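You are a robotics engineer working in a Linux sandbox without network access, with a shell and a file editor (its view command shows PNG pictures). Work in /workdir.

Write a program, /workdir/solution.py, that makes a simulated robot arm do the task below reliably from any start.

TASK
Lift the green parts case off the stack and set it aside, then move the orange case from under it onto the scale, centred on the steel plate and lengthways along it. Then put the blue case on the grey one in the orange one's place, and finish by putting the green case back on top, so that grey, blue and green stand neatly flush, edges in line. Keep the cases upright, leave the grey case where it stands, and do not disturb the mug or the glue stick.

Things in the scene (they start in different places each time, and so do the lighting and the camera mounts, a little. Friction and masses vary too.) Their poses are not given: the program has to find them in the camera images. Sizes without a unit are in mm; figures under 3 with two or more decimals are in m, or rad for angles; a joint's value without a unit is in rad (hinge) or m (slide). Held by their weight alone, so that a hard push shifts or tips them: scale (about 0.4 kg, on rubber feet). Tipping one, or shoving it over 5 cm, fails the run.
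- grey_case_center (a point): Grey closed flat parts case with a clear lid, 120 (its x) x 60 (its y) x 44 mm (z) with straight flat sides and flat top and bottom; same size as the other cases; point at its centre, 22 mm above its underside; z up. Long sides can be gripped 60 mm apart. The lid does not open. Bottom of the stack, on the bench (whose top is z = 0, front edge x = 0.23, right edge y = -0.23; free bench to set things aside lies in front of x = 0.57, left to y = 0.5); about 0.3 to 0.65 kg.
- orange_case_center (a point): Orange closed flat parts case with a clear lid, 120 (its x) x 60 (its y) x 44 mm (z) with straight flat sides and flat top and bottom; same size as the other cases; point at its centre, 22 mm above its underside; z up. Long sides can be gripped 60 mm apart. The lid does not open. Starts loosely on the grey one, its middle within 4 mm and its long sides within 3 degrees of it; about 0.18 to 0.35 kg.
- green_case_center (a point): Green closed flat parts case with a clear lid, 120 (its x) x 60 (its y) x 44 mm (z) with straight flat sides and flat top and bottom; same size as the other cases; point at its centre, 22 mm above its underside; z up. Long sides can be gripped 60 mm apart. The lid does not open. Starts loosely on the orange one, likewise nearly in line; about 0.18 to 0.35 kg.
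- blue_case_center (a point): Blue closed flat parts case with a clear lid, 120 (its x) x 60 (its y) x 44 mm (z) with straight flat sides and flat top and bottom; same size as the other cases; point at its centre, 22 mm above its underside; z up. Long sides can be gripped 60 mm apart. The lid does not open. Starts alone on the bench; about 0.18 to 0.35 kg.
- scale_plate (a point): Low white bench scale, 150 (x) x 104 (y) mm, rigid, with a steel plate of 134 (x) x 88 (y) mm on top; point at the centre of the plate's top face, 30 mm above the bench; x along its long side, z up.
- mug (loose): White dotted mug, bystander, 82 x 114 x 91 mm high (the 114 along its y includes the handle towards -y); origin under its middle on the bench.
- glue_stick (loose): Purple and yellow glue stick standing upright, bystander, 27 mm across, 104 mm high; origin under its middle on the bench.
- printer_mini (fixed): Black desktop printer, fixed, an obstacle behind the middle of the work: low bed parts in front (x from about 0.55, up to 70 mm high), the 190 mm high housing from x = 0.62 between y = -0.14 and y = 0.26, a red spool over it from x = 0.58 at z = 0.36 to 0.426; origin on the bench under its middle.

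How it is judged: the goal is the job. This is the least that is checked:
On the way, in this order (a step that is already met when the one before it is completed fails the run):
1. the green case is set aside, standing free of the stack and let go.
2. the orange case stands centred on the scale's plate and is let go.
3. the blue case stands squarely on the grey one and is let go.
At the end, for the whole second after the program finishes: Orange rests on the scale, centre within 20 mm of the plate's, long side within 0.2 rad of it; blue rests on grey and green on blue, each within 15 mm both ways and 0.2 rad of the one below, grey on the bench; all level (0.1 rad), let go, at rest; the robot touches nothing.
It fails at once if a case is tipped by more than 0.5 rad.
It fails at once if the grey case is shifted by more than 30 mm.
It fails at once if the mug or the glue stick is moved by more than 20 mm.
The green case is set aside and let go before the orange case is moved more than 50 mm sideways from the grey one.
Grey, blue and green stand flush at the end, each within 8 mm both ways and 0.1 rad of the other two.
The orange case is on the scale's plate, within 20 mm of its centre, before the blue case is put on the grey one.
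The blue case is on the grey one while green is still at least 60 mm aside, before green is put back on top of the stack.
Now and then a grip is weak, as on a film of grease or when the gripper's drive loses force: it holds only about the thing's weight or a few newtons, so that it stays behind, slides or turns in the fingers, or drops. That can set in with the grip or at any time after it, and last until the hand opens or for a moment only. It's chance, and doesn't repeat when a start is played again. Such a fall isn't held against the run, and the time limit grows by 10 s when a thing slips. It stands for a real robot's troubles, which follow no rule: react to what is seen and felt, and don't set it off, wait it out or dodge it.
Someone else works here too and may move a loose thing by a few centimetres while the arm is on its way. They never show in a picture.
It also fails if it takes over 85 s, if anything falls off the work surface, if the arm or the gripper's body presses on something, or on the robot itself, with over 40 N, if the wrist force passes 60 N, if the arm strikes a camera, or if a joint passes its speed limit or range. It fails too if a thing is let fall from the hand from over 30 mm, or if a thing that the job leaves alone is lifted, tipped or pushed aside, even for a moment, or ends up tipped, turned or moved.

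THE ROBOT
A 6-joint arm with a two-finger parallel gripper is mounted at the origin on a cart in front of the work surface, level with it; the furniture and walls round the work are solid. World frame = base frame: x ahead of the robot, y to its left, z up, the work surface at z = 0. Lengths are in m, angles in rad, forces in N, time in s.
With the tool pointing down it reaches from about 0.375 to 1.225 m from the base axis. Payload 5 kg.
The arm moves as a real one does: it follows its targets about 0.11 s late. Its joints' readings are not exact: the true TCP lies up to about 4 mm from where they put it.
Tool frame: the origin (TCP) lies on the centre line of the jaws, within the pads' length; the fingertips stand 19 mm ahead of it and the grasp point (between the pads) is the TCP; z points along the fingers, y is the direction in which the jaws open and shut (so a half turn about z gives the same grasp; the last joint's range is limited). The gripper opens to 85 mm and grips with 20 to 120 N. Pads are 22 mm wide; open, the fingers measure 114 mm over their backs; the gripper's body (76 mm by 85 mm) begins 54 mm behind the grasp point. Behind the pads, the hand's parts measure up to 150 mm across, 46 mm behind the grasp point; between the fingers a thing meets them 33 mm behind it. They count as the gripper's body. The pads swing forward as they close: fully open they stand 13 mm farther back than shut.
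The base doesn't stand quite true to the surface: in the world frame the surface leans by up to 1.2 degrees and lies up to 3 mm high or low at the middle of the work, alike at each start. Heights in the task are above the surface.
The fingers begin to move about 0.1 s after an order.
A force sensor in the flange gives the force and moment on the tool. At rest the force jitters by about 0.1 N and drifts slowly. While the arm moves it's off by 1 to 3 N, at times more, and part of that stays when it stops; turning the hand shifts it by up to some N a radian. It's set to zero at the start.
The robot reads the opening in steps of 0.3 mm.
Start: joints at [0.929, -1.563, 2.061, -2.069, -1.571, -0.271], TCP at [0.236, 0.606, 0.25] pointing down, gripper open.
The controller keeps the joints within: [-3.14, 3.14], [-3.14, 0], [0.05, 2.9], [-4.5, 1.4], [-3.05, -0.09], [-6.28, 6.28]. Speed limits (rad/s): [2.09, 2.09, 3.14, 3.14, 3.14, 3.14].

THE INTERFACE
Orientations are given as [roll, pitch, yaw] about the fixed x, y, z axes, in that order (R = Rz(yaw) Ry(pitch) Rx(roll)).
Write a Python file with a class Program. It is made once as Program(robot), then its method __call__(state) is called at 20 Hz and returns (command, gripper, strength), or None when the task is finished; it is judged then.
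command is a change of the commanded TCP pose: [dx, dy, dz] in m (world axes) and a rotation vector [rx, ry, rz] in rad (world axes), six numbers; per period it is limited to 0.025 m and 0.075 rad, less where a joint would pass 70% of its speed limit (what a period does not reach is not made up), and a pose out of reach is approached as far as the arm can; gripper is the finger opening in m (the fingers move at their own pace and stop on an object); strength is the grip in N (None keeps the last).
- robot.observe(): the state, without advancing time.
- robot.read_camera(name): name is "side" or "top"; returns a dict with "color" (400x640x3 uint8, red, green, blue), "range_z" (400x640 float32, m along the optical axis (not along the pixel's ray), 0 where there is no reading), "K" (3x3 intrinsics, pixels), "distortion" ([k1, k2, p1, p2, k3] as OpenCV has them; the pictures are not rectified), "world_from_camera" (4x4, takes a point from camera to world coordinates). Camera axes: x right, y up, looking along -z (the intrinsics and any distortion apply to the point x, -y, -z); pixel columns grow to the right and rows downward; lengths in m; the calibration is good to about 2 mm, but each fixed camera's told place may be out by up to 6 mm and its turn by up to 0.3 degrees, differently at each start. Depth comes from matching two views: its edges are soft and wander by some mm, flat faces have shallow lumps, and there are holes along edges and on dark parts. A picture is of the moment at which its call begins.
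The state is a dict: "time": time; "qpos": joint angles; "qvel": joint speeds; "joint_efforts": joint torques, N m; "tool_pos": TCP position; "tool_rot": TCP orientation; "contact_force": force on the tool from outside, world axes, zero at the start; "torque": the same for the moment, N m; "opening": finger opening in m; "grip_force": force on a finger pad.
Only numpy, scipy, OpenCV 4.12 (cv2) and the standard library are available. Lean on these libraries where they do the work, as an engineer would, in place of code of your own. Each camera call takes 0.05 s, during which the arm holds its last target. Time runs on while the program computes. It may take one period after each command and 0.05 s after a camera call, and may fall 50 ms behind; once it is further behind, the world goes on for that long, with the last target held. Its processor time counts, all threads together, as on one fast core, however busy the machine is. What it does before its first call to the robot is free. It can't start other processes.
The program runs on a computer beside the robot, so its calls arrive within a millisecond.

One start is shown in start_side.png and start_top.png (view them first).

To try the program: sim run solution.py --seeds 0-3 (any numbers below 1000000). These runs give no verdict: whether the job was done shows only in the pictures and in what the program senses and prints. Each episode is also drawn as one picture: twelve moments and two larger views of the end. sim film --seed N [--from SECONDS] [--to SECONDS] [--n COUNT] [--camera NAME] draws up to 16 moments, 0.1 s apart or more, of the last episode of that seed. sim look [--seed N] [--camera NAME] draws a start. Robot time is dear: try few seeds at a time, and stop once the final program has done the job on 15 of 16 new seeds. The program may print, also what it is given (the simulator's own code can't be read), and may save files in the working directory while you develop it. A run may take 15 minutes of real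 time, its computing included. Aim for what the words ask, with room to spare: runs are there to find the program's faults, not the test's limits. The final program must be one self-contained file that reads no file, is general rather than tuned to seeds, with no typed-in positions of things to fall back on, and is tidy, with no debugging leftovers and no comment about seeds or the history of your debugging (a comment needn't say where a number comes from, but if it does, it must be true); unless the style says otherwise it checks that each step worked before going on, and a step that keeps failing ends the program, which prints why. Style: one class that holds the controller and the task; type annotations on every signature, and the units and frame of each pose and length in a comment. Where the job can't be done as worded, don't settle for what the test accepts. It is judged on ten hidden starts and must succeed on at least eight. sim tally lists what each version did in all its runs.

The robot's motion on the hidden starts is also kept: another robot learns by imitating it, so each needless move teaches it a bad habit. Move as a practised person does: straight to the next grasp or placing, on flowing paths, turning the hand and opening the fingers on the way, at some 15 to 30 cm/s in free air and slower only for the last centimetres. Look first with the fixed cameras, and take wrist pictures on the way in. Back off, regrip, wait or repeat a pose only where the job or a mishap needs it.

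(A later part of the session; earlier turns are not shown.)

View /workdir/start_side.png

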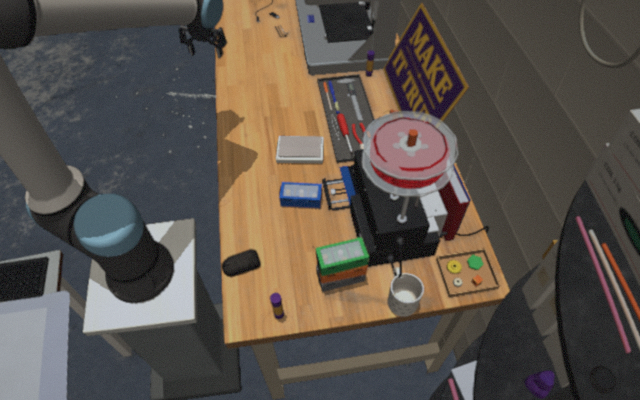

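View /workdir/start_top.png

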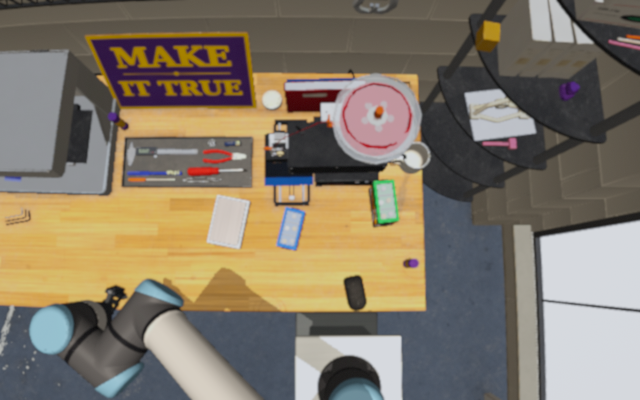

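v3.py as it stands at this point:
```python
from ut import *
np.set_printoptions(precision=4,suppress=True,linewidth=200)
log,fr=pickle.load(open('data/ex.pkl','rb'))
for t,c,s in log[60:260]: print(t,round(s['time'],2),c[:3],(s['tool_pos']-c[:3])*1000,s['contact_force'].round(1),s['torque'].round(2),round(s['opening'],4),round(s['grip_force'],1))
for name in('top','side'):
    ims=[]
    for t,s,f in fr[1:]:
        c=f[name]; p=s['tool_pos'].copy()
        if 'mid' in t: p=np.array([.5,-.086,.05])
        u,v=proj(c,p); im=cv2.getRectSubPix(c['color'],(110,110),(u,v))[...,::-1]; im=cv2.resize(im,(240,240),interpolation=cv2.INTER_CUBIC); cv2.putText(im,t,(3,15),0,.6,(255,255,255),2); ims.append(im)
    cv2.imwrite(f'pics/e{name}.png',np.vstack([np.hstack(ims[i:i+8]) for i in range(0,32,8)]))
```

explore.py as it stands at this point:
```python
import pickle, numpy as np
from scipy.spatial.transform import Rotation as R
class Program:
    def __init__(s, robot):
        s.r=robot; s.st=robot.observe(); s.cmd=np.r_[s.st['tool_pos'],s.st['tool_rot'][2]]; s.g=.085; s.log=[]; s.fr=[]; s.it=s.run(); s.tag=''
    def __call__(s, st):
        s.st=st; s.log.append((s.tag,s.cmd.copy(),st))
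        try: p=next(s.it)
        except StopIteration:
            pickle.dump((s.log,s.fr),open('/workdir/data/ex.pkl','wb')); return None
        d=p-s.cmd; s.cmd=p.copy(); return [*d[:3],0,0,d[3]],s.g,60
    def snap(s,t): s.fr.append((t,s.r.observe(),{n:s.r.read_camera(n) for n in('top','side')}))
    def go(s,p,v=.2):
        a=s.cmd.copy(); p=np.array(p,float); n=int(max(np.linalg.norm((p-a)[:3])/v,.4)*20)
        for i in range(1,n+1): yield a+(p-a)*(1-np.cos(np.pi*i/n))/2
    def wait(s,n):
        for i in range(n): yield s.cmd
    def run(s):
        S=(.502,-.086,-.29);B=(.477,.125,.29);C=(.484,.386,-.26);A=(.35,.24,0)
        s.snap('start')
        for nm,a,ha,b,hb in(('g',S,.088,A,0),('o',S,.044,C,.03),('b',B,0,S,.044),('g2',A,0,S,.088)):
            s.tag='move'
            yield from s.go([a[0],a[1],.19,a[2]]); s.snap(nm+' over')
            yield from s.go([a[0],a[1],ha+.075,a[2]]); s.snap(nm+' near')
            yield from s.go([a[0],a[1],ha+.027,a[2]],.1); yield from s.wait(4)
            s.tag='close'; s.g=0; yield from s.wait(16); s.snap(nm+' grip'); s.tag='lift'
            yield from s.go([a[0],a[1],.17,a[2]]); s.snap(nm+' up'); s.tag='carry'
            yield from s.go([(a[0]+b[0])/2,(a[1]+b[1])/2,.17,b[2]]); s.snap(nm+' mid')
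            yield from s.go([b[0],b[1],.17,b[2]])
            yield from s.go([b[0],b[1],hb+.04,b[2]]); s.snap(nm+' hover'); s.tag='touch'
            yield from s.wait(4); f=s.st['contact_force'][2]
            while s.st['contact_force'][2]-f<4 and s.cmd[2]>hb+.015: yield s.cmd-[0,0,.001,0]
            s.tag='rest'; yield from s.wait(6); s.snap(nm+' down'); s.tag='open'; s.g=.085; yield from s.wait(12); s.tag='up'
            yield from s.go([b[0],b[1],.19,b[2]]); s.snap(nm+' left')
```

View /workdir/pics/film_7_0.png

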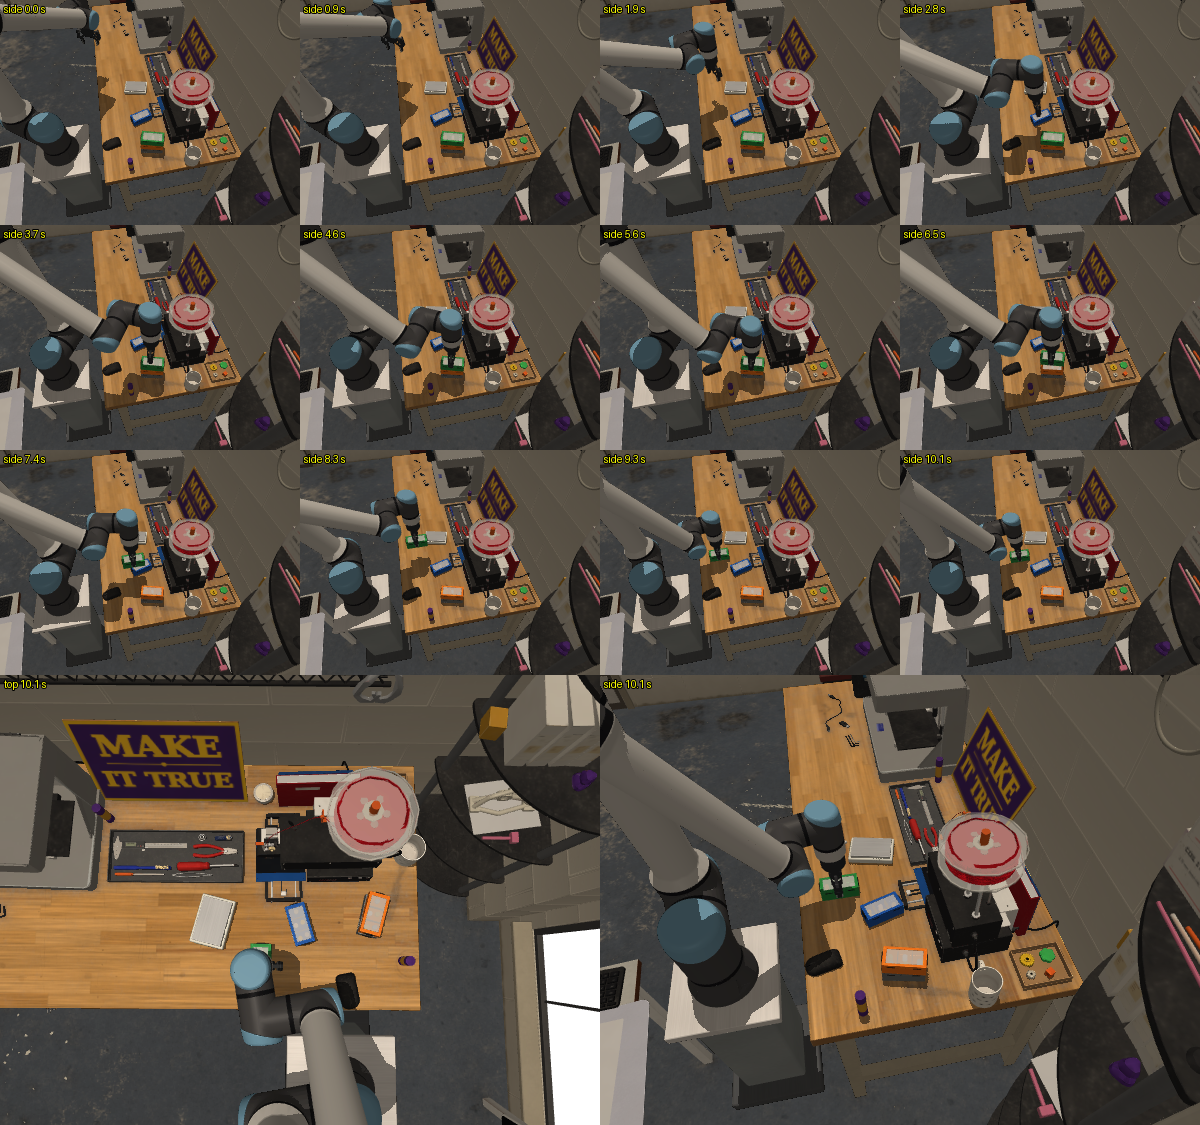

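```bash
cd /workdir; sed -i 's/yield s.cmd-\[0,0,.001,0\]/yield s.cmd-[0,0,.0003,0]/; s/s.tag=.rest.; /s.tag="rest"; yield np.r_[s.cmd[:2],s.st["tool_pos"][2],s.cmd[3]]; /; s/hb+.04,b/hb+.036,b/; s/s.g,60/s.g,40/' explore.py
sed -i "s/s.snap(nm+' left')/s.snap(nm+' left'); pickle.dump((s.log,s.fr),open('\/workdir\/data\/ex.pkl','wb'))/" explore.py
sed -i 's/log\[60:260\]/log[85:250]/' v3.py
sim run explore.py --seeds 0; python3 v3.py
```

View /workdir/pics/eside.png

View /workdir/pics/etop.png

```text
seed 0: stopped at 33.76 s: the program stopped with an error, or used up its computing time (33.76 s, 0.06 s of it while the program computed)
  peaks (forces smoothed over 0.04 s; joint_speed as a share of its limit): {'wrist_N': 16.02, 'joint_speed': 0.4}
  printed:
    Traceback (most recent call last):
      File "/workdir/explore.py", line 8, in __call__
        try: p=next(s.it)
               ~~~~^^^^^^
      File "/workdir/explore.py", line 34, in run
        yield from s.go([b[0],b[1],.19,b[2]]); s.snap(nm+' left'); pickle.dump((s.log,s.fr),open('/workdir/data/ex.pkl','wb'))
                                                                   ~~~~~~~~~~~^^^^^^^^^^^^^^^^^^^^^^^^^^^^^^^^^^^^^^^^^^^^^^^^
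    OSError: [Errno 27] File too large
seed 0 drawn, picture: /workdir/pics/film_8_0.png
1 run
Traceback (most recent call last):
  File "/workdir/v3.py", line 3, in <module>
    log,fr=pickle.load(open('data/ex.pkl','rb'))
           ~~~~~~~~~~~^^^^^^^^^^^^^^^^^^^^^^^^^^
_pickle.UnpicklingError: pickle data was truncated
```

```text
The path /workdir/pics/eside.png does not exist. Please provide a valid path.
```

```text
The path /workdir/pics/etop.png does not exist. Please provide a valid path.
```

```bash
cd /workdir; ls -la data; cat > salv.py <<'E'
import pickle
u=pickle._Unpickler(open('data/ex.pkl','rb'))
try: u.load()
except Exception as e: print(e)
log=u.metastack[0][0]; fr=[x for x in u.metastack[1] if isinstance(x,tuple) and len(x)==3]
print(len(log),len(fr)); fr+= [fr[-1]]*(33-len(fr))
pickle.dump((log,fr),open('data/ex.pkl','wb'))
E
python3 salv.py; python3 v3.py
```

View /workdir/pics/eside.png

View /workdir/pics/etop.png

```text
total 128568
drwxr-xr-x 2 agent agent     4096 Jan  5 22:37 .
drwxr-xr-x 4 agent agent     4096 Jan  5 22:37 ..
-rw-r--r-- 1 agent agent 10755523 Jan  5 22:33 c10510.pkl
-rw-r--r-- 1 agent agent 10755523 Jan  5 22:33 c16562.pkl
-rw-r--r-- 1 agent agent 10755523 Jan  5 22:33 c53724.pkl
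-rw-r--r-- 1 agent agent 10755523 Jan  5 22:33 c6015.pkl
-rw-r--r-- 1 agent agent 10755523 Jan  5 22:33 c75574.pkl
-rw-r--r-- 1 agent agent 10755523 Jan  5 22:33 c96397.pkl
-rw-r--r-- 1 agent agent 67108864 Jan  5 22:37 ex.pkl

625 18
move 4.55 [ 0.502 -0.086  0.151] [ 0.1764 -0.0788  9.3036] [  9.2 -10.6   1.2] [-0.37 -0.3  -0.12] 0.0851 0.0
move 4.6 [ 0.502  -0.086   0.1432] [ 0.2959 -0.136  13.1503] [  9.1 -10.9   1.6] [-0.37 -0.3  -0.13] 0.0851 0.0
move 4.65 [ 0.502  -0.086   0.1348] [ 0.2802 -0.12   15.5584] [  9.2 -11.4   0.7] [-0.37 -0.3  -0.13] 0.0851 0.0
move 4.7 [ 0.502 -0.086  0.127] [ 0.2939 -0.1387 16.2507] [  8.1 -12.4   1.1] [-0.37 -0.3  -0.13] 0.0849 0.0
move 4.75 [ 0.502  -0.086   0.1206] [ 0.2206 -0.107  14.9705] [  8.1 -12.8   1. ] [-0.38 -0.3  -0.14] 0.0849 0.0
move 4.8 [ 0.502  -0.086   0.1164] [ 0.0742 -0.0356 11.8661] [  8.2 -11.8  -1.2] [-0.37 -0.29 -0.13] 0.0849 0.0
move 4.85 [ 0.502 -0.086  0.115] [-0.0202 -0.0038  7.4048] [  8.8 -12.5  -1.4] [-0.38 -0.31 -0.13] 0.0849 0.0
move 4.9 [ 0.502 -0.086  0.115] [-0.1882  0.087   3.3607] [  8.9 -11.7  -0.9] [-0.37 -0.29 -0.13] 0.0849 0.0
move 4.95 [ 0.502 -0.086  0.115] [-0.2455  0.1175  1.3198] [  8.8 -11.   -0.7] [-0.36 -0.3  -0.13] 0.0849 0.0
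move 5.0 [ 0.502 -0.086  0.115] [-0.1934  0.0972  0.4344] [  8.4 -11.5   0. ] [-0.37 -0.28 -0.13] 0.0849 0.0
move 5.05 [ 0.502 -0.086  0.115] [-0.1214  0.0617  0.1149] [  8.1 -11.5   0.2] [-0.37 -0.3  -0.13] 0.0849 0.0
close 5.1 [ 0.502 -0.086  0.115] [-0.0645  0.0269  0.0208] [  8.3 -11.5   0. ] [-0.37 -0.3  -0.13] 0.0849 0.0
close 5.15 [ 0.502 -0.086  0.115] [-0.0268  0.0178  0.0019] [  8.1 -11.4   0.1] [-0.37 -0.3  -0.13] 0.0849 0.0
close 5.2 [ 0.502 -0.086  0.115] [-0.0117  0.0171 -0.0055] [  8.1 -11.4  -0.1] [-0.37 -0.29 -0.13] 0.0794 0.0
close 5.25 [ 0.502 -0.086  0.115] [0.0005 0.003  0.0012] [  8.  -12.    0.2] [-0.37 -0.29 -0.13] 0.0729 0.0
close 5.3 [ 0.502 -0.086  0.115] [-0.0063  0.0076 -0.0052] [  8.5 -11.3   0. ] [-0.37 -0.29 -0.13] 0.0658 0.0
close 5.35 [ 0.502 -0.086  0.115] [ 0.0251 -0.0417  0.0443] [  2.5 -10.8  18.6] [-0.28  1.24 -0.16] 0.0596 38.7
close 5.4 [ 0.502 -0.086  0.115] [ 0.223  -0.1427  0.2401] [  9.1 -11.7   3.9] [-0.65 -0.45 -0.1 ] 0.0596 44.3
close 5.45 [ 0.502 -0.086  0.115] [ 0.2352 -0.1483  0.2463] [  8.7 -11.6   3.6] [-0.55 -0.29 -0.12] 0.0596 44.3
close 5.5 [ 0.502 -0.086  0.115] [ 0.2319 -0.1512  0.2472] [  8.5 -11.8   3.1] [-0.54 -0.31 -0.12] 0.0596 44.3
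close 5.55 [ 0.502 -0.086  0.115] [ 0.2295 -0.1508  0.2423] [  8.9 -11.9   3.9] [-0.54 -0.3  -0.12] 0.0596 44.3
close 5.6 [ 0.502 -0.086  0.115] [ 0.2322 -0.1466  0.2457] [  8.5 -12.2   3.3] [-0.54 -0.31 -0.13] 0.0596 44.3
close 5.65 [ 0.502 -0.086  0.115] [ 0.2251 -0.145   0.2432] [  8.5 -11.6   3.7] [-0.55 -0.3  -0.13] 0.0596 44.3
close 5.7 [ 0.502 -0.086  0.115] [ 0.2308 -0.1423  0.2422] [  8.4 -11.4   3.4] [-0.55 -0.31 -0.12] 0.0596 44.3
close 5.75 [ 0.502 -0.086  0.115] [ 0.2279 -0.1477  0.2449] [  8.8 -11.8   3.3] [-0.55 -0.3  -0.12] 0.0596 44.3
close 5.8 [ 0.502 -0.086  0.115] [ 0.2337 -0.1451  0.2442] [  8.7 -11.6   3.3] [-0.54 -0.3  -0.11] 0.0596 44.3
close 5.85 [ 0.502 -0.086  0.115] [ 0.2281 -0.1474  0.2385] [  8.8 -11.8   3.5] [-0.55 -0.29 -0.12] 0.0596 44.3
lift 6.0 [ 0.502  -0.086   0.1171] [ 0.1972 -0.128  -1.7869] [  9.7 -11.8  -0.5] [-0.48 -0.39 -0.12] 0.0596 43.8
lift 6.05 [ 0.502  -0.086   0.1231] [-0.1481  0.0677 -7.1298] [  8.3 -11.6  -3.9] [-0.35 -0.26 -0.12] 0.0596 43.6
lift 6.1 [ 0.502 -0.086  0.132] [ -0.4263   0.216  -13.3032] [  8.7 -10.6  -4.6] [-0.35 -0.26 -0.13] 0.0596 43.6
lift 6.15 [ 0.502  -0.086   0.1425] [ -0.5141   0.2543 -18.2679] [  8.2 -11.2  -4.4] [-0.35 -0.27 -0.14] 0.0596 43.6
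lift 6.2 [ 0.502 -0.086  0.153] [ -0.434    0.2177 -20.7644] [  8.3 -11.6  -3.6] [-0.37 -0.29 -0.13] 0.0596 43.6
lift 6.25 [ 0.502  -0.086   0.1619] [ -0.2516   0.1238 -20.2283] [  7.4 -11.9  -2.7] [-0.37 -0.28 -0.13] 0.0596 43.6
lift 6.3 [ 0.502  -0.086   0.1679] [ -0.0369   0.0255 -16.6404] [  7.2 -12.8  -1.9] [-0.36 -0.28 -0.13] 0.0596 43.6
lift 6.35 [ 0.502 -0.086  0.17 ] [  0.1529  -0.0589 -10.5451] [  8.1 -11.7  -0.2] [-0.37 -0.3  -0.13] 0.0596 43.6
carry 6.5 [ 0.5014 -0.0846  0.17  ] [ 0.7766 -1.3204 -0.7318] [  8.3 -11.7  -2.6] [-0.42 -0.3  -0.12] 0.0596 43.6
carry 6.55 [ 0.4994 -0.0805  0.17  ] [ 2.2948 -4.7886 -0.3079] [  8.4 -13.2  -3. ] [-0.55 -0.35 -0.13] 0.0596 43.6
carry 6.6 [ 0.4963 -0.0738  0.17  ] [ 4.4027 -9.4044 -0.1515] [  9.  -13.9  -2.9] [-0.64 -0.4  -0.13] 0.0596 43.6
carry 6.65 [ 0.4921 -0.0647  0.17  ] [  6.6673 -14.2732  -0.1076] [ 10.3 -13.8  -3.1] [-0.66 -0.42 -0.14] 0.0596 43.6
carry 6.7 [ 0.4869 -0.0536  0.17  ] [  8.7695 -18.8425  -0.1678] [ 11.3 -13.5  -1.8] [-0.63 -0.41 -0.13] 0.0596 43.7
carry 6.75 [ 0.4809 -0.0408  0.17  ] [ 10.7473 -22.9013  -0.1119] [  9.6 -13.4  -2.2] [-0.6  -0.4  -0.13] 0.0596 43.7
carry 6.8 [ 0.4744 -0.0268  0.17  ] [ 12.3594 -26.182   -0.0821] [  8.8 -13.2  -3.1] [-0.55 -0.37 -0.13] 0.0596 43.7
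carry 6.85 [ 0.4675 -0.012   0.17  ] [ 13.5407 -28.5617  -0.0681] [ 11.  -12.4  -0.9] [-0.5  -0.36 -0.12] 0.0596 43.7
carry 6.9 [0.4605 0.003  0.17  ] [ 14.2611 -29.9652  -0.0612] [  7.9 -11.7   0.1] [-0.44 -0.33 -0.12] 0.0596 43.7
carry 6.95 [0.4536 0.0178 0.17  ] [ 14.4911 -30.3546  -0.067 ] [  8.3 -10.7  -1.6] [-0.38 -0.3  -0.12] 0.0596 43.7
carry 7.0 [0.4471 0.0318 0.17  ] [ 14.2096 -29.7161  -0.0811] [ 8.7 -9.8 -1.9] [-0.31 -0.28 -0.12] 0.0596 43.7
carry 7.05 [0.4411 0.0446 0.17  ] [ 13.4375 -28.0795  -0.0975] [  8.6 -10.6  -1.5] [-0.23 -0.25 -0.11] 0.0596 43.7
carry 7.1 [0.4359 0.0557 0.17  ] [ 12.1803 -25.5027  -0.1232] [ 8.9 -8.1 -1.3] [-0.17 -0.22 -0.11] 0.0596 43.7
carry 7.15 [0.4317 0.0648 0.17  ] [ 10.4999 -22.0584  -0.1499] [ 9.  -7.2 -0.8] [-0.13 -0.2  -0.11] 0.0596 43.7
carry 7.2 [0.4286 0.0715 0.17  ] [  8.5194 -17.8857  -0.0986] [ 7.4 -7.7 -2.3] [-0.06 -0.2  -0.1 ] 0.0596 43.7
carry 7.25 [0.4266 0.0756 0.17  ] [  6.1263 -13.0759  -0.1704] [ 7.2 -6.9 -3.9] [-0.04 -0.15 -0.11] 0.0596 43.7
carry 7.3 [0.426 0.077 0.17 ] [ 3.5626 -7.8112 -0.2055] [ 7.6 -7.3 -3. ] [-0.01 -0.15 -0.1 ] 0.0596 43.7
carry 7.45 [0.4254 0.0784 0.17  ] [ 0.6922 -1.8374 -0.1879] [ 8.7 -8.7 -2.7] [-0.3  -0.28 -0.1 ] 0.0596 43.7
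carry 7.5 [0.4234 0.0825 0.17  ] [ 2.1813 -4.9566 -0.1597] [ 9.2 -9.9 -2.5] [-0.44 -0.36 -0.1 ] 0.0596 43.7
carry 7.55 [0.4203 0.0892 0.17  ] [ 4.2966 -9.4236 -0.1378] [ 9.8 -9.9 -2.6] [-0.51 -0.4  -0.1 ] 0.0596 43.7
carry 7.6 [0.4161 0.0983 0.17  ] [  6.6057 -14.2445  -0.1278] [  9.4 -10.3  -3.2] [-0.56 -0.42 -0.1 ] 0.0596 43.7
carry 7.65 [0.4109 0.1094 0.17  ] [  8.8155 -18.8388  -0.1238] [  8.4 -11.1  -2.9] [-0.55 -0.41 -0.1 ] 0.0596 43.7
carry 7.7 [0.4049 0.1222 0.17  ] [ 10.7773 -22.8723  -0.1257] [ 9.  -9.7 -3.6] [-0.52 -0.39 -0.1 ] 0.0596 43.7
carry 7.75 [0.3984 0.1362 0.17  ] [ 12.3931 -26.158   -0.1396] [ 7.8 -9.7 -2.1] [-0.48 -0.37 -0.1 ] 0.0596 43.7
carry 7.8 [0.3915 0.151  0.17  ] [ 13.5968 -28.5602  -0.147 ] [ 9.5 -8.6 -2.4] [-0.43 -0.35 -0.1 ] 0.0596 43.7
carry 7.85 [0.3845 0.166  0.17  ] [ 14.3442 -29.9944  -0.1504] [ 9.8 -9.1 -2.1] [-0.38 -0.33 -0.11] 0.0596 43.7
carry 7.9 [0.3776 0.1808 0.17  ] [ 14.5891 -30.4208  -0.1547] [ 8.6 -7.3 -1.5] [-0.31 -0.3  -0.11] 0.0596 43.7
carry 7.95 [0.3711 0.1948 0.17  ] [ 14.3157 -29.8241  -0.1699] [ 7.8 -8.  -1.8] [-0.26 -0.26 -0.1 ] 0.0596 43.7
carry 8.0 [0.3651 0.2076 0.17  ] [ 13.5692 -28.2194  -0.1551] [ 7.  -8.7 -2.6] [-0.2  -0.24 -0.1 ] 0.0596 43.7
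carry 8.05 [0.3599 0.2187 0.17  ] [ 12.3038 -25.6724  -0.2034] [ 7.7 -7.  -4. ] [-0.14 -0.22 -0.11] 0.0596 43.7
carry 8.1 [0.3557 0.2278 0.17  ] [ 10.6093 -22.2445  -0.2019] [ 8.3 -7.3 -1.8] [-0.1  -0.19 -0.11] 0.0596 43.7
carry 8.15 [0.3526 0.2345 0.17  ] [  8.5424 -18.0567  -0.1955] [ 6.5 -8.2 -2.8] [-0.06 -0.17 -0.1 ] 0.0596 43.7
carry 8.2 [0.3506 0.2386 0.17  ] [  6.1879 -13.2537  -0.1921] [ 6.8 -6.6 -2.3] [-0.02 -0.14 -0.1 ] 0.0596 43.7
carry 8.25 [0.35 0.24 0.17] [ 3.6211 -7.9846 -0.1989] [ 7.9 -7.8 -2.4] [-0.   -0.14 -0.1 ] 0.0596 43.7
carry 8.3 [0.35   0.24   0.1681] [ 1.5803 -3.7554  1.6677] [ 8.4 -7.5 -2.1] [-0.04 -0.15 -0.1 ] 0.0596 43.7
carry 8.35 [0.35   0.24   0.1623] [ 0.6423 -1.5568  6.6024] [ 7.4 -8.8 -0.2] [-0.15 -0.2  -0.1 ] 0.0596 43.7
carry 8.4 [0.35   0.24   0.1532] [ 0.4027 -0.5484 13.0097] [ 8.1 -8.6  0.6] [-0.21 -0.24 -0.1 ] 0.0596 43.7
carry 8.45 [0.35   0.24   0.1411] [ 0.385  -0.12   19.3791] [ 7.3 -8.3  0.8] [-0.24 -0.27 -0.11] 0.0596 43.7
carry 8.5 [0.35   0.24   0.1268] [ 0.54    0.0694 24.9867] [ 8.5 -7.9 -0.1] [-0.25 -0.27 -0.1 ] 0.0596 43.7
carry 8.55 [0.35   0.24   0.1111] [ 0.6462  0.1516 29.1563] [ 8.6 -9.  -1.1] [-0.26 -0.27 -0.1 ] 0.0596 43.7
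carry 8.6 [0.35   0.24   0.0949] [ 0.7289  0.1781 31.6508] [ 8.9 -9.4 -1.9] [-0.29 -0.27 -0.11] 0.0596 43.7
carry 8.65 [0.35   0.24   0.0792] [ 0.7321  0.1811 32.2945] [  8.3 -11.5  -3.5] [-0.27 -0.27 -0.11] 0.0596 43.7
carry 8.7 [0.35   0.24   0.0649] [ 0.6614  0.1585 31.065 ] [ 8.3 -9.8 -1.9] [-0.27 -0.27 -0.1 ] 0.0596 43.7
carry 8.75 [0.35   0.24   0.0528] [ 0.5021  0.114  28.0456] [10.  -8.  -2.7] [-0.27 -0.27 -0.1 ] 0.0596 43.7
carry 8.8 [0.35   0.24   0.0437] [ 0.2754  0.0552 23.4129] [ 9.3 -8.  -4.4] [-0.28 -0.27 -0.1 ] 0.0596 43.7
carry 8.85 [0.35   0.24   0.0379] [-0.0064 -0.0093 17.4167] [ 7.3 -7.8 -5.5] [-0.27 -0.27 -0.1 ] 0.0596 43.7
carry 8.9 [0.35  0.24  0.036] [-0.2913 -0.0898 10.3999] [ 8.3 -9.4 -5.1] [-0.29 -0.27 -0.1 ] 0.0596 43.7
touch 9.05 [0.35  0.24  0.036] [-0.5055 -0.126   0.4729] [ 7.8 -9.1 -2.9] [-0.28 -0.26 -0.1 ] 0.0596 43.7
touch 9.1 [0.35  0.24  0.036] [-0.3842 -0.0892  0.0556] [ 8.  -8.3 -2.4] [-0.28 -0.26 -0.1 ] 0.0596 43.7
touch 9.15 [0.35  0.24  0.036] [-0.2892 -0.0608 -0.0872] [ 8.2 -8.7 -2.3] [-0.28 -0.26 -0.1 ] 0.0596 43.7
touch 9.2 [0.35  0.24  0.036] [-0.239  -0.0479 -0.1304] [ 8.2 -8.6 -2.4] [-0.28 -0.27 -0.11] 0.0596 43.7
touch 9.25 [0.35   0.24   0.0357] [-0.2138 -0.0331  0.1525] [ 8.1 -8.5 -2. ] [-0.28 -0.26 -0.1 ] 0.0596 43.7
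touch 9.3 [0.35   0.24   0.0354] [-0.1843 -0.0256  0.3534] [ 8.2 -8.7 -2.1] [-0.28 -0.26 -0.1 ] 0.0596 43.7
touch 9.35 [0.35   0.24   0.0351] [-0.1688 -0.024   0.4514] [ 8.6 -8.6 -2.3] [-0.27 -0.26 -0.1 ] 0.0596 43.7
touch 9.4 [0.35   0.24   0.0348] [-0.1754 -0.022   0.4879] [ 8.3 -8.6 -2.1] [-0.28 -0.27 -0.1 ] 0.0596 43.7
touch 9.45 [0.35   0.24   0.0345] [-0.1737 -0.025   0.5052] [ 8.3 -8.5 -2.3] [-0.27 -0.27 -0.1 ] 0.0596 43.7
touch 9.5 [0.35   0.24   0.0342] [-0.178  -0.0267  0.5063] [ 8.  -8.6 -2.5] [-0.27 -0.27 -0.1 ] 0.0596 43.7
touch 9.55 [0.35   0.24   0.0339] [-0.1785 -0.0303  0.5084] [ 8.4 -8.5 -2.3] [-0.28 -0.27 -0.1 ] 0.0596 43.7
touch 9.6 [0.35   0.24   0.0336] [-0.1835 -0.0269  0.5072] [ 8.6 -8.7 -1.8] [-0.28 -0.27 -0.1 ] 0.0596 43.7
touch 9.65 [0.35   0.24   0.0333] [-0.1807 -0.0294  0.5072] [ 8.3 -9.1 -2. ] [-0.28 -0.27 -0.1 ] 0.0596 43.7
touch 9.7 [0.35  0.24  0.033] [-0.1803 -0.0242  0.512 ] [ 8.3 -8.8 -2.1] [-0.29 -0.26 -0.1 ] 0.0596 43.7
touch 9.75 [0.35   0.24   0.0327] [-0.1807 -0.0268  0.5092] [ 8.  -9.1 -2.3] [-0.29 -0.27 -0.1 ] 0.0596 43.7
touch 9.8 [0.35   0.24   0.0324] [-0.1828 -0.029   0.5064] [ 8.4 -8.4 -2.4] [-0.28 -0.27 -0.1 ] 0.0596 43.7
touch 9.85 [0.35   0.24   0.0321] [-0.185  -0.0268  0.5064] [ 8.6 -8.6 -1.8] [-0.28 -0.27 -0.1 ] 0.0596 43.7
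touch 9.9 [0.35   0.24   0.0318] [-0.1791 -0.0307  0.5149] [ 8.1 -8.3 -2.3] [-0.28 -0.27 -0.1 ] 0.0596 43.7
touch 9.95 [0.35   0.24   0.0315] [-0.1801 -0.021   0.51  ] [ 8.4 -8.5 -1.8] [-0.29 -0.27 -0.1 ] 0.0596 43.7
touch 10.0 [0.35   0.24   0.0312] [-0.1811 -0.0249  0.5108] [ 8.5 -8.7 -2.1] [-0.28 -0.27 -0.1 ] 0.0596 43.7
touch 10.05 [0.35   0.24   0.0309] [-0.1825 -0.0265  0.5116] [ 8.1 -8.6 -2.3] [-0.28 -0.27 -0.1 ] 0.0596 43.7
touch 10.1 [0.35   0.24   0.0306] [-0.1751 -0.0276  0.5162] [ 8.3 -8.7 -1.9] [-0.28 -0.27 -0.1 ] 0.0596 43.7
touch 10.15 [0.35   0.24   0.0303] [-0.1787 -0.0294  0.5133] [ 8.5 -8.2 -2.3] [-0.27 -0.27 -0.11] 0.0596 43.7
touch 10.2 [0.35 0.24 0.03] [-0.1757 -0.0252  0.5136] [ 8.3 -8.5 -2.1] [-0.28 -0.27 -0.1 ] 0.0596 43.7
touch 10.25 [0.35   0.24   0.0297] [-0.1807 -0.027   0.5104] [ 7.9 -8.5 -1.8] [-0.27 -0.27 -0.1 ] 0.0596 43.7
touch 10.3 [0.35   0.24   0.0294] [-0.1818 -0.0237  0.5135] [ 8.5 -8.8 -1.8] [-0.28 -0.28 -0.11] 0.0596 43.7
touch 10.35 [0.35   0.24   0.0291] [-0.1787 -0.0243  0.5135] [ 8.5 -8.9 -2.3] [-0.27 -0.28 -0.1 ] 0.0596 43.7
touch 10.4 [0.35   0.24   0.0288] [-0.1823 -0.0287  0.5084] [ 8.2 -8.3 -2. ] [-0.27 -0.28 -0.1 ] 0.0596 43.7
touch 10.45 [0.35   0.24   0.0285] [-0.1619 -0.026   0.524 ] [ 8.4 -8.1 -2.4] [-0.28 -0.27 -0.1 ] 0.0596 43.7
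touch 10.5 [0.35   0.24   0.0282] [-0.1752 -0.0269  0.5187] [ 8.5 -8.2 -1.7] [-0.28 -0.27 -0.1 ] 0.0596 43.7
touch 10.55 [0.35   0.24   0.0279] [-0.1734 -0.0278  0.5138] [ 8.7 -8.2 -2. ] [-0.26 -0.27 -0.1 ] 0.0596 43.7
touch 10.6 [0.35   0.24   0.0276] [-0.1807 -0.0257  0.5091] [ 8.9 -8.3 -1.7] [-0.27 -0.27 -0.1 ] 0.0596 43.7
touch 10.65 [0.35   0.24   0.0273] [-0.183  -0.0249  0.5099] [ 8.7 -8.4 -1.7] [-0.27 -0.27 -0.11] 0.0596 43.7
touch 10.7 [0.35  0.24  0.027] [-0.1814 -0.025   0.5115] [ 9.  -8.4 -1.9] [-0.27 -0.28 -0.1 ] 0.0596 43.7
touch 10.75 [0.35   0.24   0.0267] [-0.1778 -0.0248  0.5168] [ 8.  -8.4 -1.9] [-0.26 -0.27 -0.1 ] 0.0596 43.7
touch 10.8 [0.35   0.24   0.0264] [-0.1802 -0.0248  0.5151] [ 8.1 -8.5 -2.1] [-0.27 -0.27 -0.1 ] 0.0596 43.7
touch 10.85 [0.35   0.24   0.0261] [-0.1761 -0.0248  0.5158] [ 8.2 -8.4 -2.2] [-0.26 -0.27 -0.1 ] 0.0596 43.7
touch 10.9 [0.35   0.24   0.0258] [-0.1771 -0.0223  0.5142] [ 8.6 -8.2 -1.8] [-0.26 -0.27 -0.1 ] 0.0596 43.7
touch 10.95 [0.35   0.24   0.0255] [-0.1728 -0.0267  0.5168] [ 8.5 -8.4 -2.1] [-0.26 -0.27 -0.1 ] 0.0596 43.7
touch 11.0 [0.35   0.24   0.0252] [-0.1744 -0.0232  0.5189] [ 8.8 -8.2 -2.6] [-0.27 -0.27 -0.1 ] 0.0596 43.7
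touch 11.05 [0.35   0.24   0.0249] [-0.1562 -0.0225  0.5284] [ 8.8 -8.1  0.3] [-0.32 -0.19 -0.1 ] 0.0596 43.9
touch 11.1 [0.35   0.24   0.0246] [ 0.0102 -0.0042  0.6434] [ 4.3 -9.3 14.6] [-0.84  0.99 -0.18] 0.0596 45.6
rest 11.15 [0.35   0.24   0.0252] [ 0.3347  0.0425 -0.0311] [ 3.4 -8.8 17.9] [-0.96  1.18 -0.18] 0.0596 46.1
rest 11.2 [0.35   0.24   0.0252] [0.3934 0.0435 0.0428] [ 8.  -8.6  6.9] [-0.62  0.05 -0.14] 0.0596 44.7
rest 11.25 [0.35   0.24   0.0252] [0.3478 0.049  0.1035] [ 9.5 -8.5  2.6] [-0.42 -0.41 -0.06] 0.0596 44.2
rest 11.3 [0.35   0.24   0.0252] [0.2905 0.0402 0.1268] [ 9.2 -8.4  2.2] [-0.36 -0.37 -0.08] 0.0596 44.1
rest 11.35 [0.35   0.24   0.0252] [0.2471 0.0392 0.1281] [ 9.2 -8.2  1.8] [-0.34 -0.38 -0.08] 0.0596 44.1
rest 11.4 [0.35   0.24   0.0252] [0.232  0.0382 0.1305] [ 9.1 -8.3  2.4] [-0.33 -0.39 -0.08] 0.0596 44.1
rest 11.45 [0.35   0.24   0.0252] [0.2276 0.0325 0.1288] [ 9.  -8.   1.9] [-0.34 -0.39 -0.08] 0.0596 44.1
open 11.6 [0.35   0.24   0.0252] [0.231  0.0341 0.1354] [ 9.1 -8.2  1.7] [-0.33 -0.4  -0.08] 0.0596 44.1
open 11.65 [0.35   0.24   0.0252] [0.2218 0.0329 0.1277] [ 9.2 -7.9  1.9] [-0.33 -0.39 -0.08] 0.0596 44.1
open 11.7 [0.35   0.24   0.0252] [0.0792 0.0168 0.0488] [ 7.9 -8.6 -0.2] [-0.29 -0.25 -0.1 ] 0.0653 0.0
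open 11.75 [0.35   0.24   0.0252] [0.0164 0.005  0.0129] [ 8.4 -8.8  0.1] [-0.27 -0.27 -0.1 ] 0.0724 0.0
open 11.8 [0.35   0.24   0.0252] [-0.0003  0.0024  0.0017] [ 8.6 -8.3  0.2] [-0.28 -0.28 -0.1 ] 0.0789 0.0
open 11.85 [0.35   0.24   0.0252] [0.0057 0.0067 0.0052] [ 8.1 -8.5  0.3] [-0.27 -0.27 -0.09] 0.0846 0.0
open 11.9 [0.35   0.24   0.0252] [0.0078 0.0127 0.0096] [ 8.4 -8.5 -0.2] [-0.28 -0.28 -0.1 ] 0.0849 0.0
open 11.95 [0.35   0.24   0.0252] [0.0094 0.0087 0.0093] [ 8.4 -8.5 -0.4] [-0.27 -0.29 -0.1 ] 0.0849 0.0
open 12.0 [0.35   0.24   0.0252] [-0.0002  0.0073  0.0018] [ 8.3 -8.3  0.2] [-0.28 -0.28 -0.1 ] 0.0849 0.0
open 12.05 [0.35   0.24   0.0252] [-0.0019  0.004   0.0011] [ 8.  -8.4 -0. ] [-0.27 -0.28 -0.1 ] 0.0849 0.0
open 12.1 [0.35   0.24   0.0252] [-0.0022  0.0049  0.0018] [ 8.2 -8.7 -0.2] [-0.27 -0.28 -0.11] 0.0849 0.0
open 12.15 [0.35   0.24   0.0252] [0.0034 0.0074 0.0003] [ 8.3 -8.4 -0. ] [-0.27 -0.29 -0.1 ] 0.0849 0.0
up 12.2 [0.35   0.24   0.0268] [-0.0256 -0.002  -1.5243] [ 8.5 -8.5 -0.1] [-0.28 -0.28 -0.1 ] 0.0849 0.0
up 12.25 [0.35   0.24   0.0315] [-0.0986 -0.0265 -5.537 ] [ 8.5 -7.8 -1.1] [-0.27 -0.28 -0.1 ] 0.0849 0.0
up 12.3 [0.35   0.24   0.0391] [ -0.2025  -0.0616 -10.8282] [ 7.9 -7.9 -2.3] [-0.27 -0.28 -0.1 ] 0.0849 0.0
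up 12.35 [0.35   0.24   0.0494] [ -0.2747  -0.0896 -16.4085] [ 9.  -7.7 -2.5] [-0.27 -0.27 -0.1 ] 0.0849 0.0
up 12.4 [0.35   0.24   0.0619] [ -0.2597  -0.0904 -21.6266] [ 7.  -7.7 -3.1] [-0.28 -0.27 -0.1 ] 0.0849 0.0
up 12.45 [0.35   0.24   0.0761] [ -0.1482  -0.069  -26.1149] [ 6.4 -8.1 -0.6] [-0.28 -0.28 -0.1 ] 0.0849 0.0
up 12.5 [0.35   0.24   0.0916] [  0.0212  -0.0284 -29.6257] [ 8.  -6.8 -2. ] [-0.27 -0.3  -0.1 ] 0.0849 0.0
up 12.55 [0.35   0.24   0.1076] [  0.2083   0.0223 -32.0111] [ 8.  -6.9 -0.1] [-0.27 -0.29 -0.1 ] 0.0849 0.0
up 12.6 [0.35   0.24   0.1237] [  0.4108   0.0682 -33.1432] [ 9.  -6.8  0. ] [-0.27 -0.29 -0.11] 0.0849 0.0
up 12.65 [0.35   0.24   0.1391] [  0.5717   0.1112 -32.9882] [ 8.6 -7.9  0.1] [-0.27 -0.3  -0.1 ] 0.0849 0.0
up 12.7 [0.35   0.24   0.1534] [  0.685    0.1448 -31.5548] [  8.  -10.1  -0.1] [-0.27 -0.29 -0.11] 0.0849 0.0
up 12.75 [0.35   0.24   0.1659] [  0.7525   0.1664 -28.8801] [ 6.6 -9.1  1.5] [-0.27 -0.29 -0.1 ] 0.0849 0.0
up 12.8 [0.35   0.24   0.1761] [  0.7636   0.176  -25.0985] [ 7.5 -7.7  0.7] [-0.27 -0.29 -0.11] 0.0849 0.0
up 12.85 [0.35   0.24   0.1837] [  0.7365   0.1773 -20.3467] [ 7.3 -8.3  1.1] [-0.28 -0.29 -0.1 ] 0.0849 0.0
up 12.9 [0.35   0.24   0.1884] [  0.6846   0.1707 -14.8203] [ 8.1 -8.2  0.5] [-0.28 -0.28 -0.1 ] 0.0849 0.0
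up 12.95 [0.35 0.24 0.19] [ 0.6325  0.1568 -8.7277] [ 8.2 -9.2  1.9] [-0.28 -0.29 -0.1 ] 0.0849 0.0
move 13.1 [0.3503 0.2393 0.19  ] [ 0.0253  0.6711 -0.4383] [ 8.6 -7.8 -0.5] [-0.26 -0.28 -0.11] 0.0849 0.0
move 13.15 [0.3512 0.2374 0.19  ] [-0.8971  2.3062 -0.1107] [ 8.7 -8.  -0.3] [-0.21 -0.25 -0.11] 0.0849 0.0
move 13.2 [0.3527 0.2341 0.19  ] [-2.0342  4.5407 -0.0149] [ 8.  -7.4  0.2] [-0.18 -0.24 -0.1 ] 0.0849 0.0
move 13.25 [0.3548 0.2296 0.19  ] [-3.2388  7.0282  0.0063] [ 7.9 -7.3 -0.2] [-0.17 -0.23 -0.1 ] 0.0849 0.0
move 13.3 [0.3575 0.2239 0.19  ] [-4.4508  9.584   0.0032] [ 8.6 -7.7 -1. ] [-0.17 -0.23 -0.1 ] 0.0849 0.0
move 13.35 [0.3608 0.2169 0.19  ] [-5.6306 12.1103 -0.0084] [ 8.8 -7.4  0.4] [-0.15 -0.23 -0.1 ] 0.0849 0.0
```

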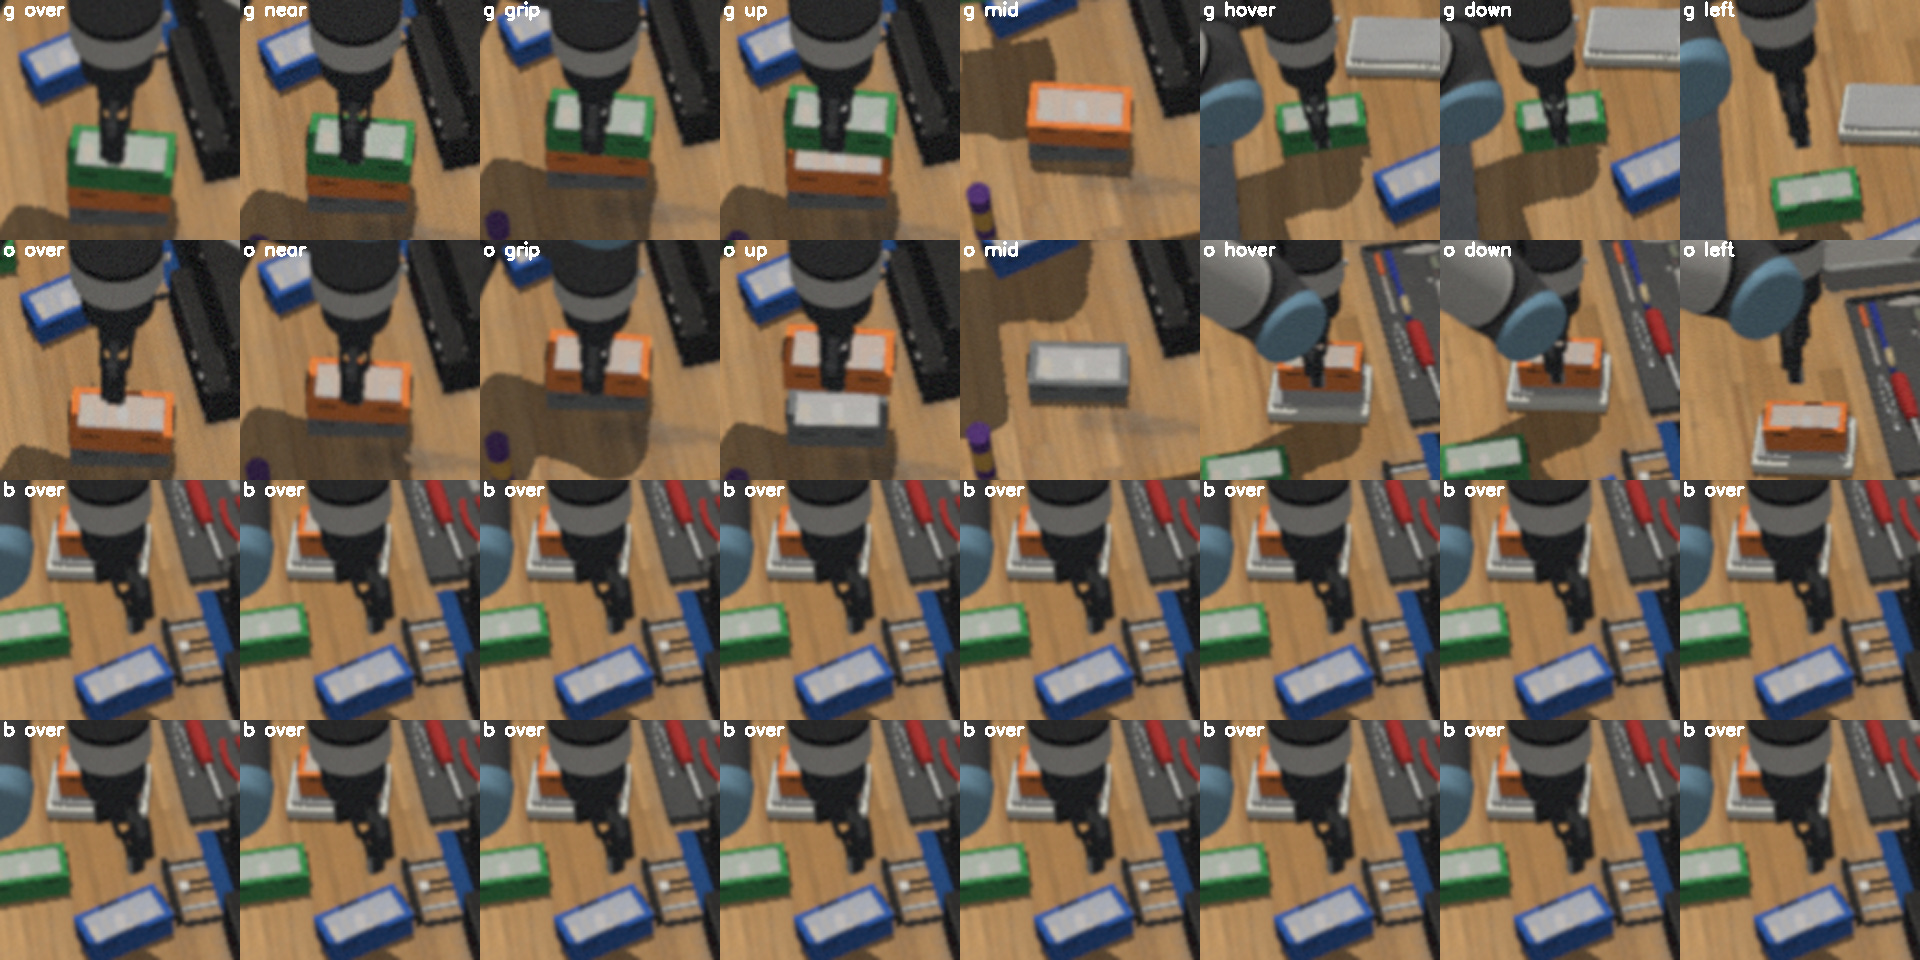

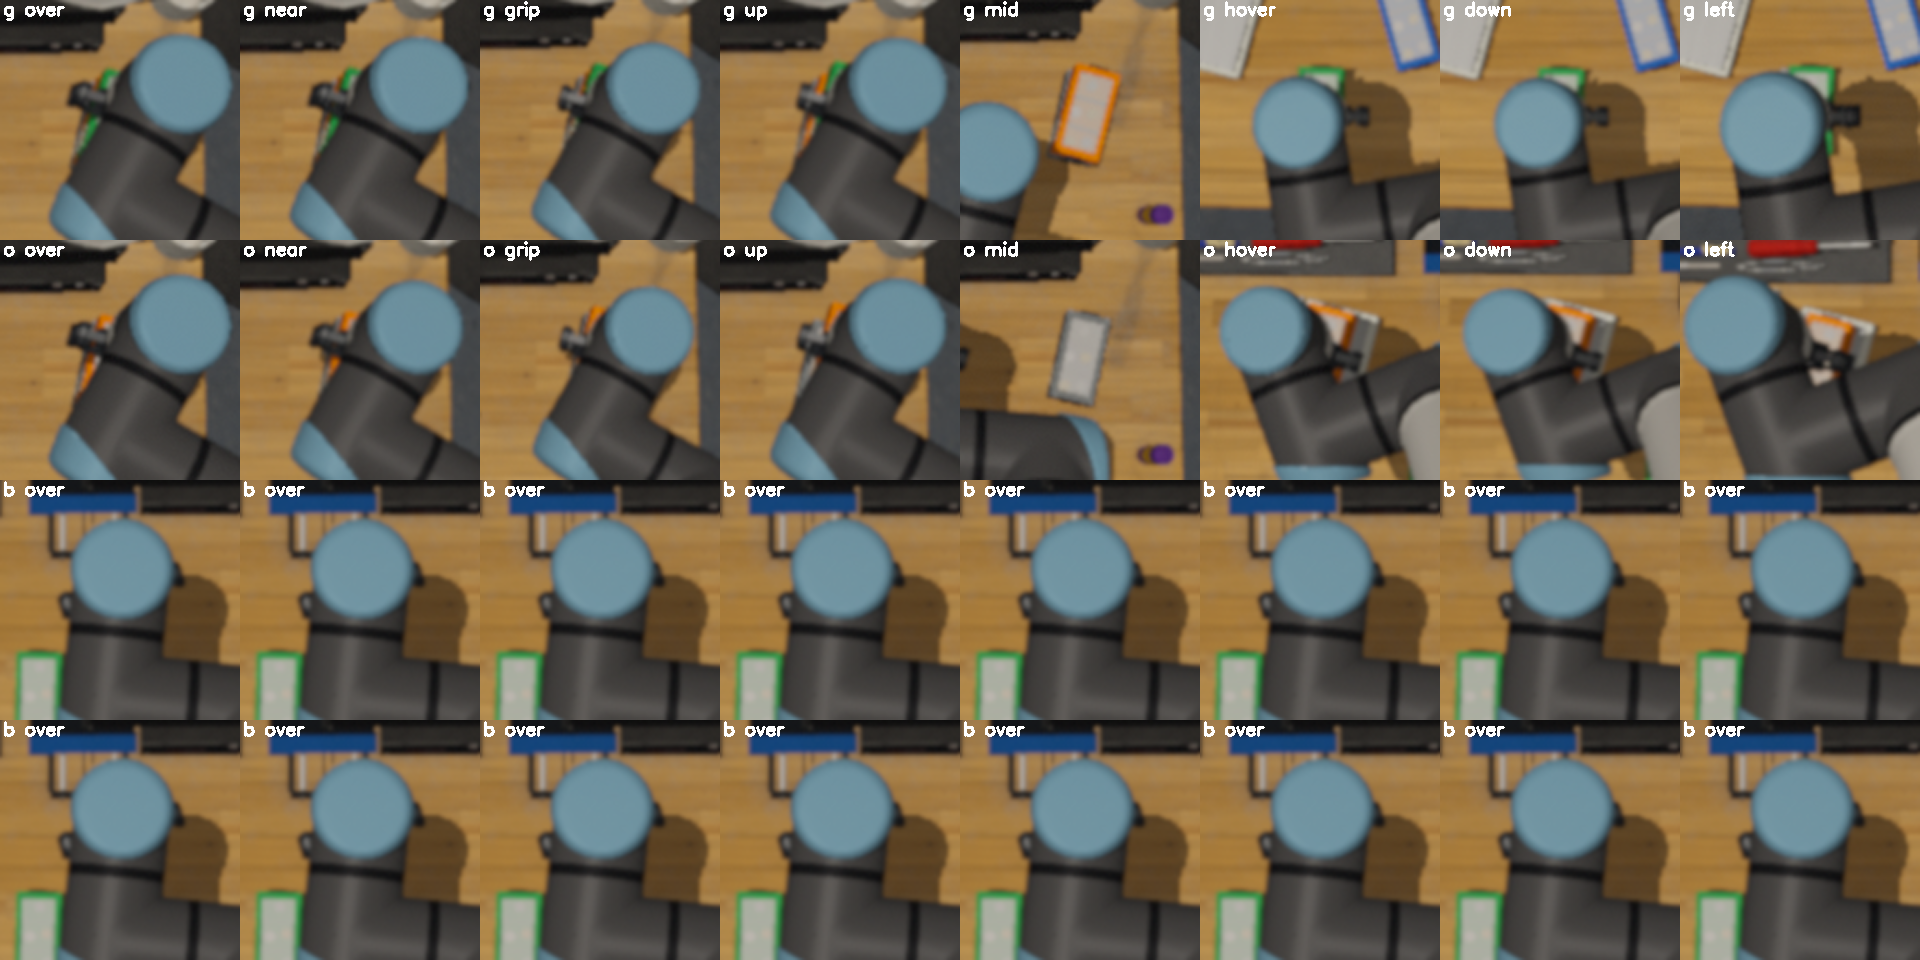

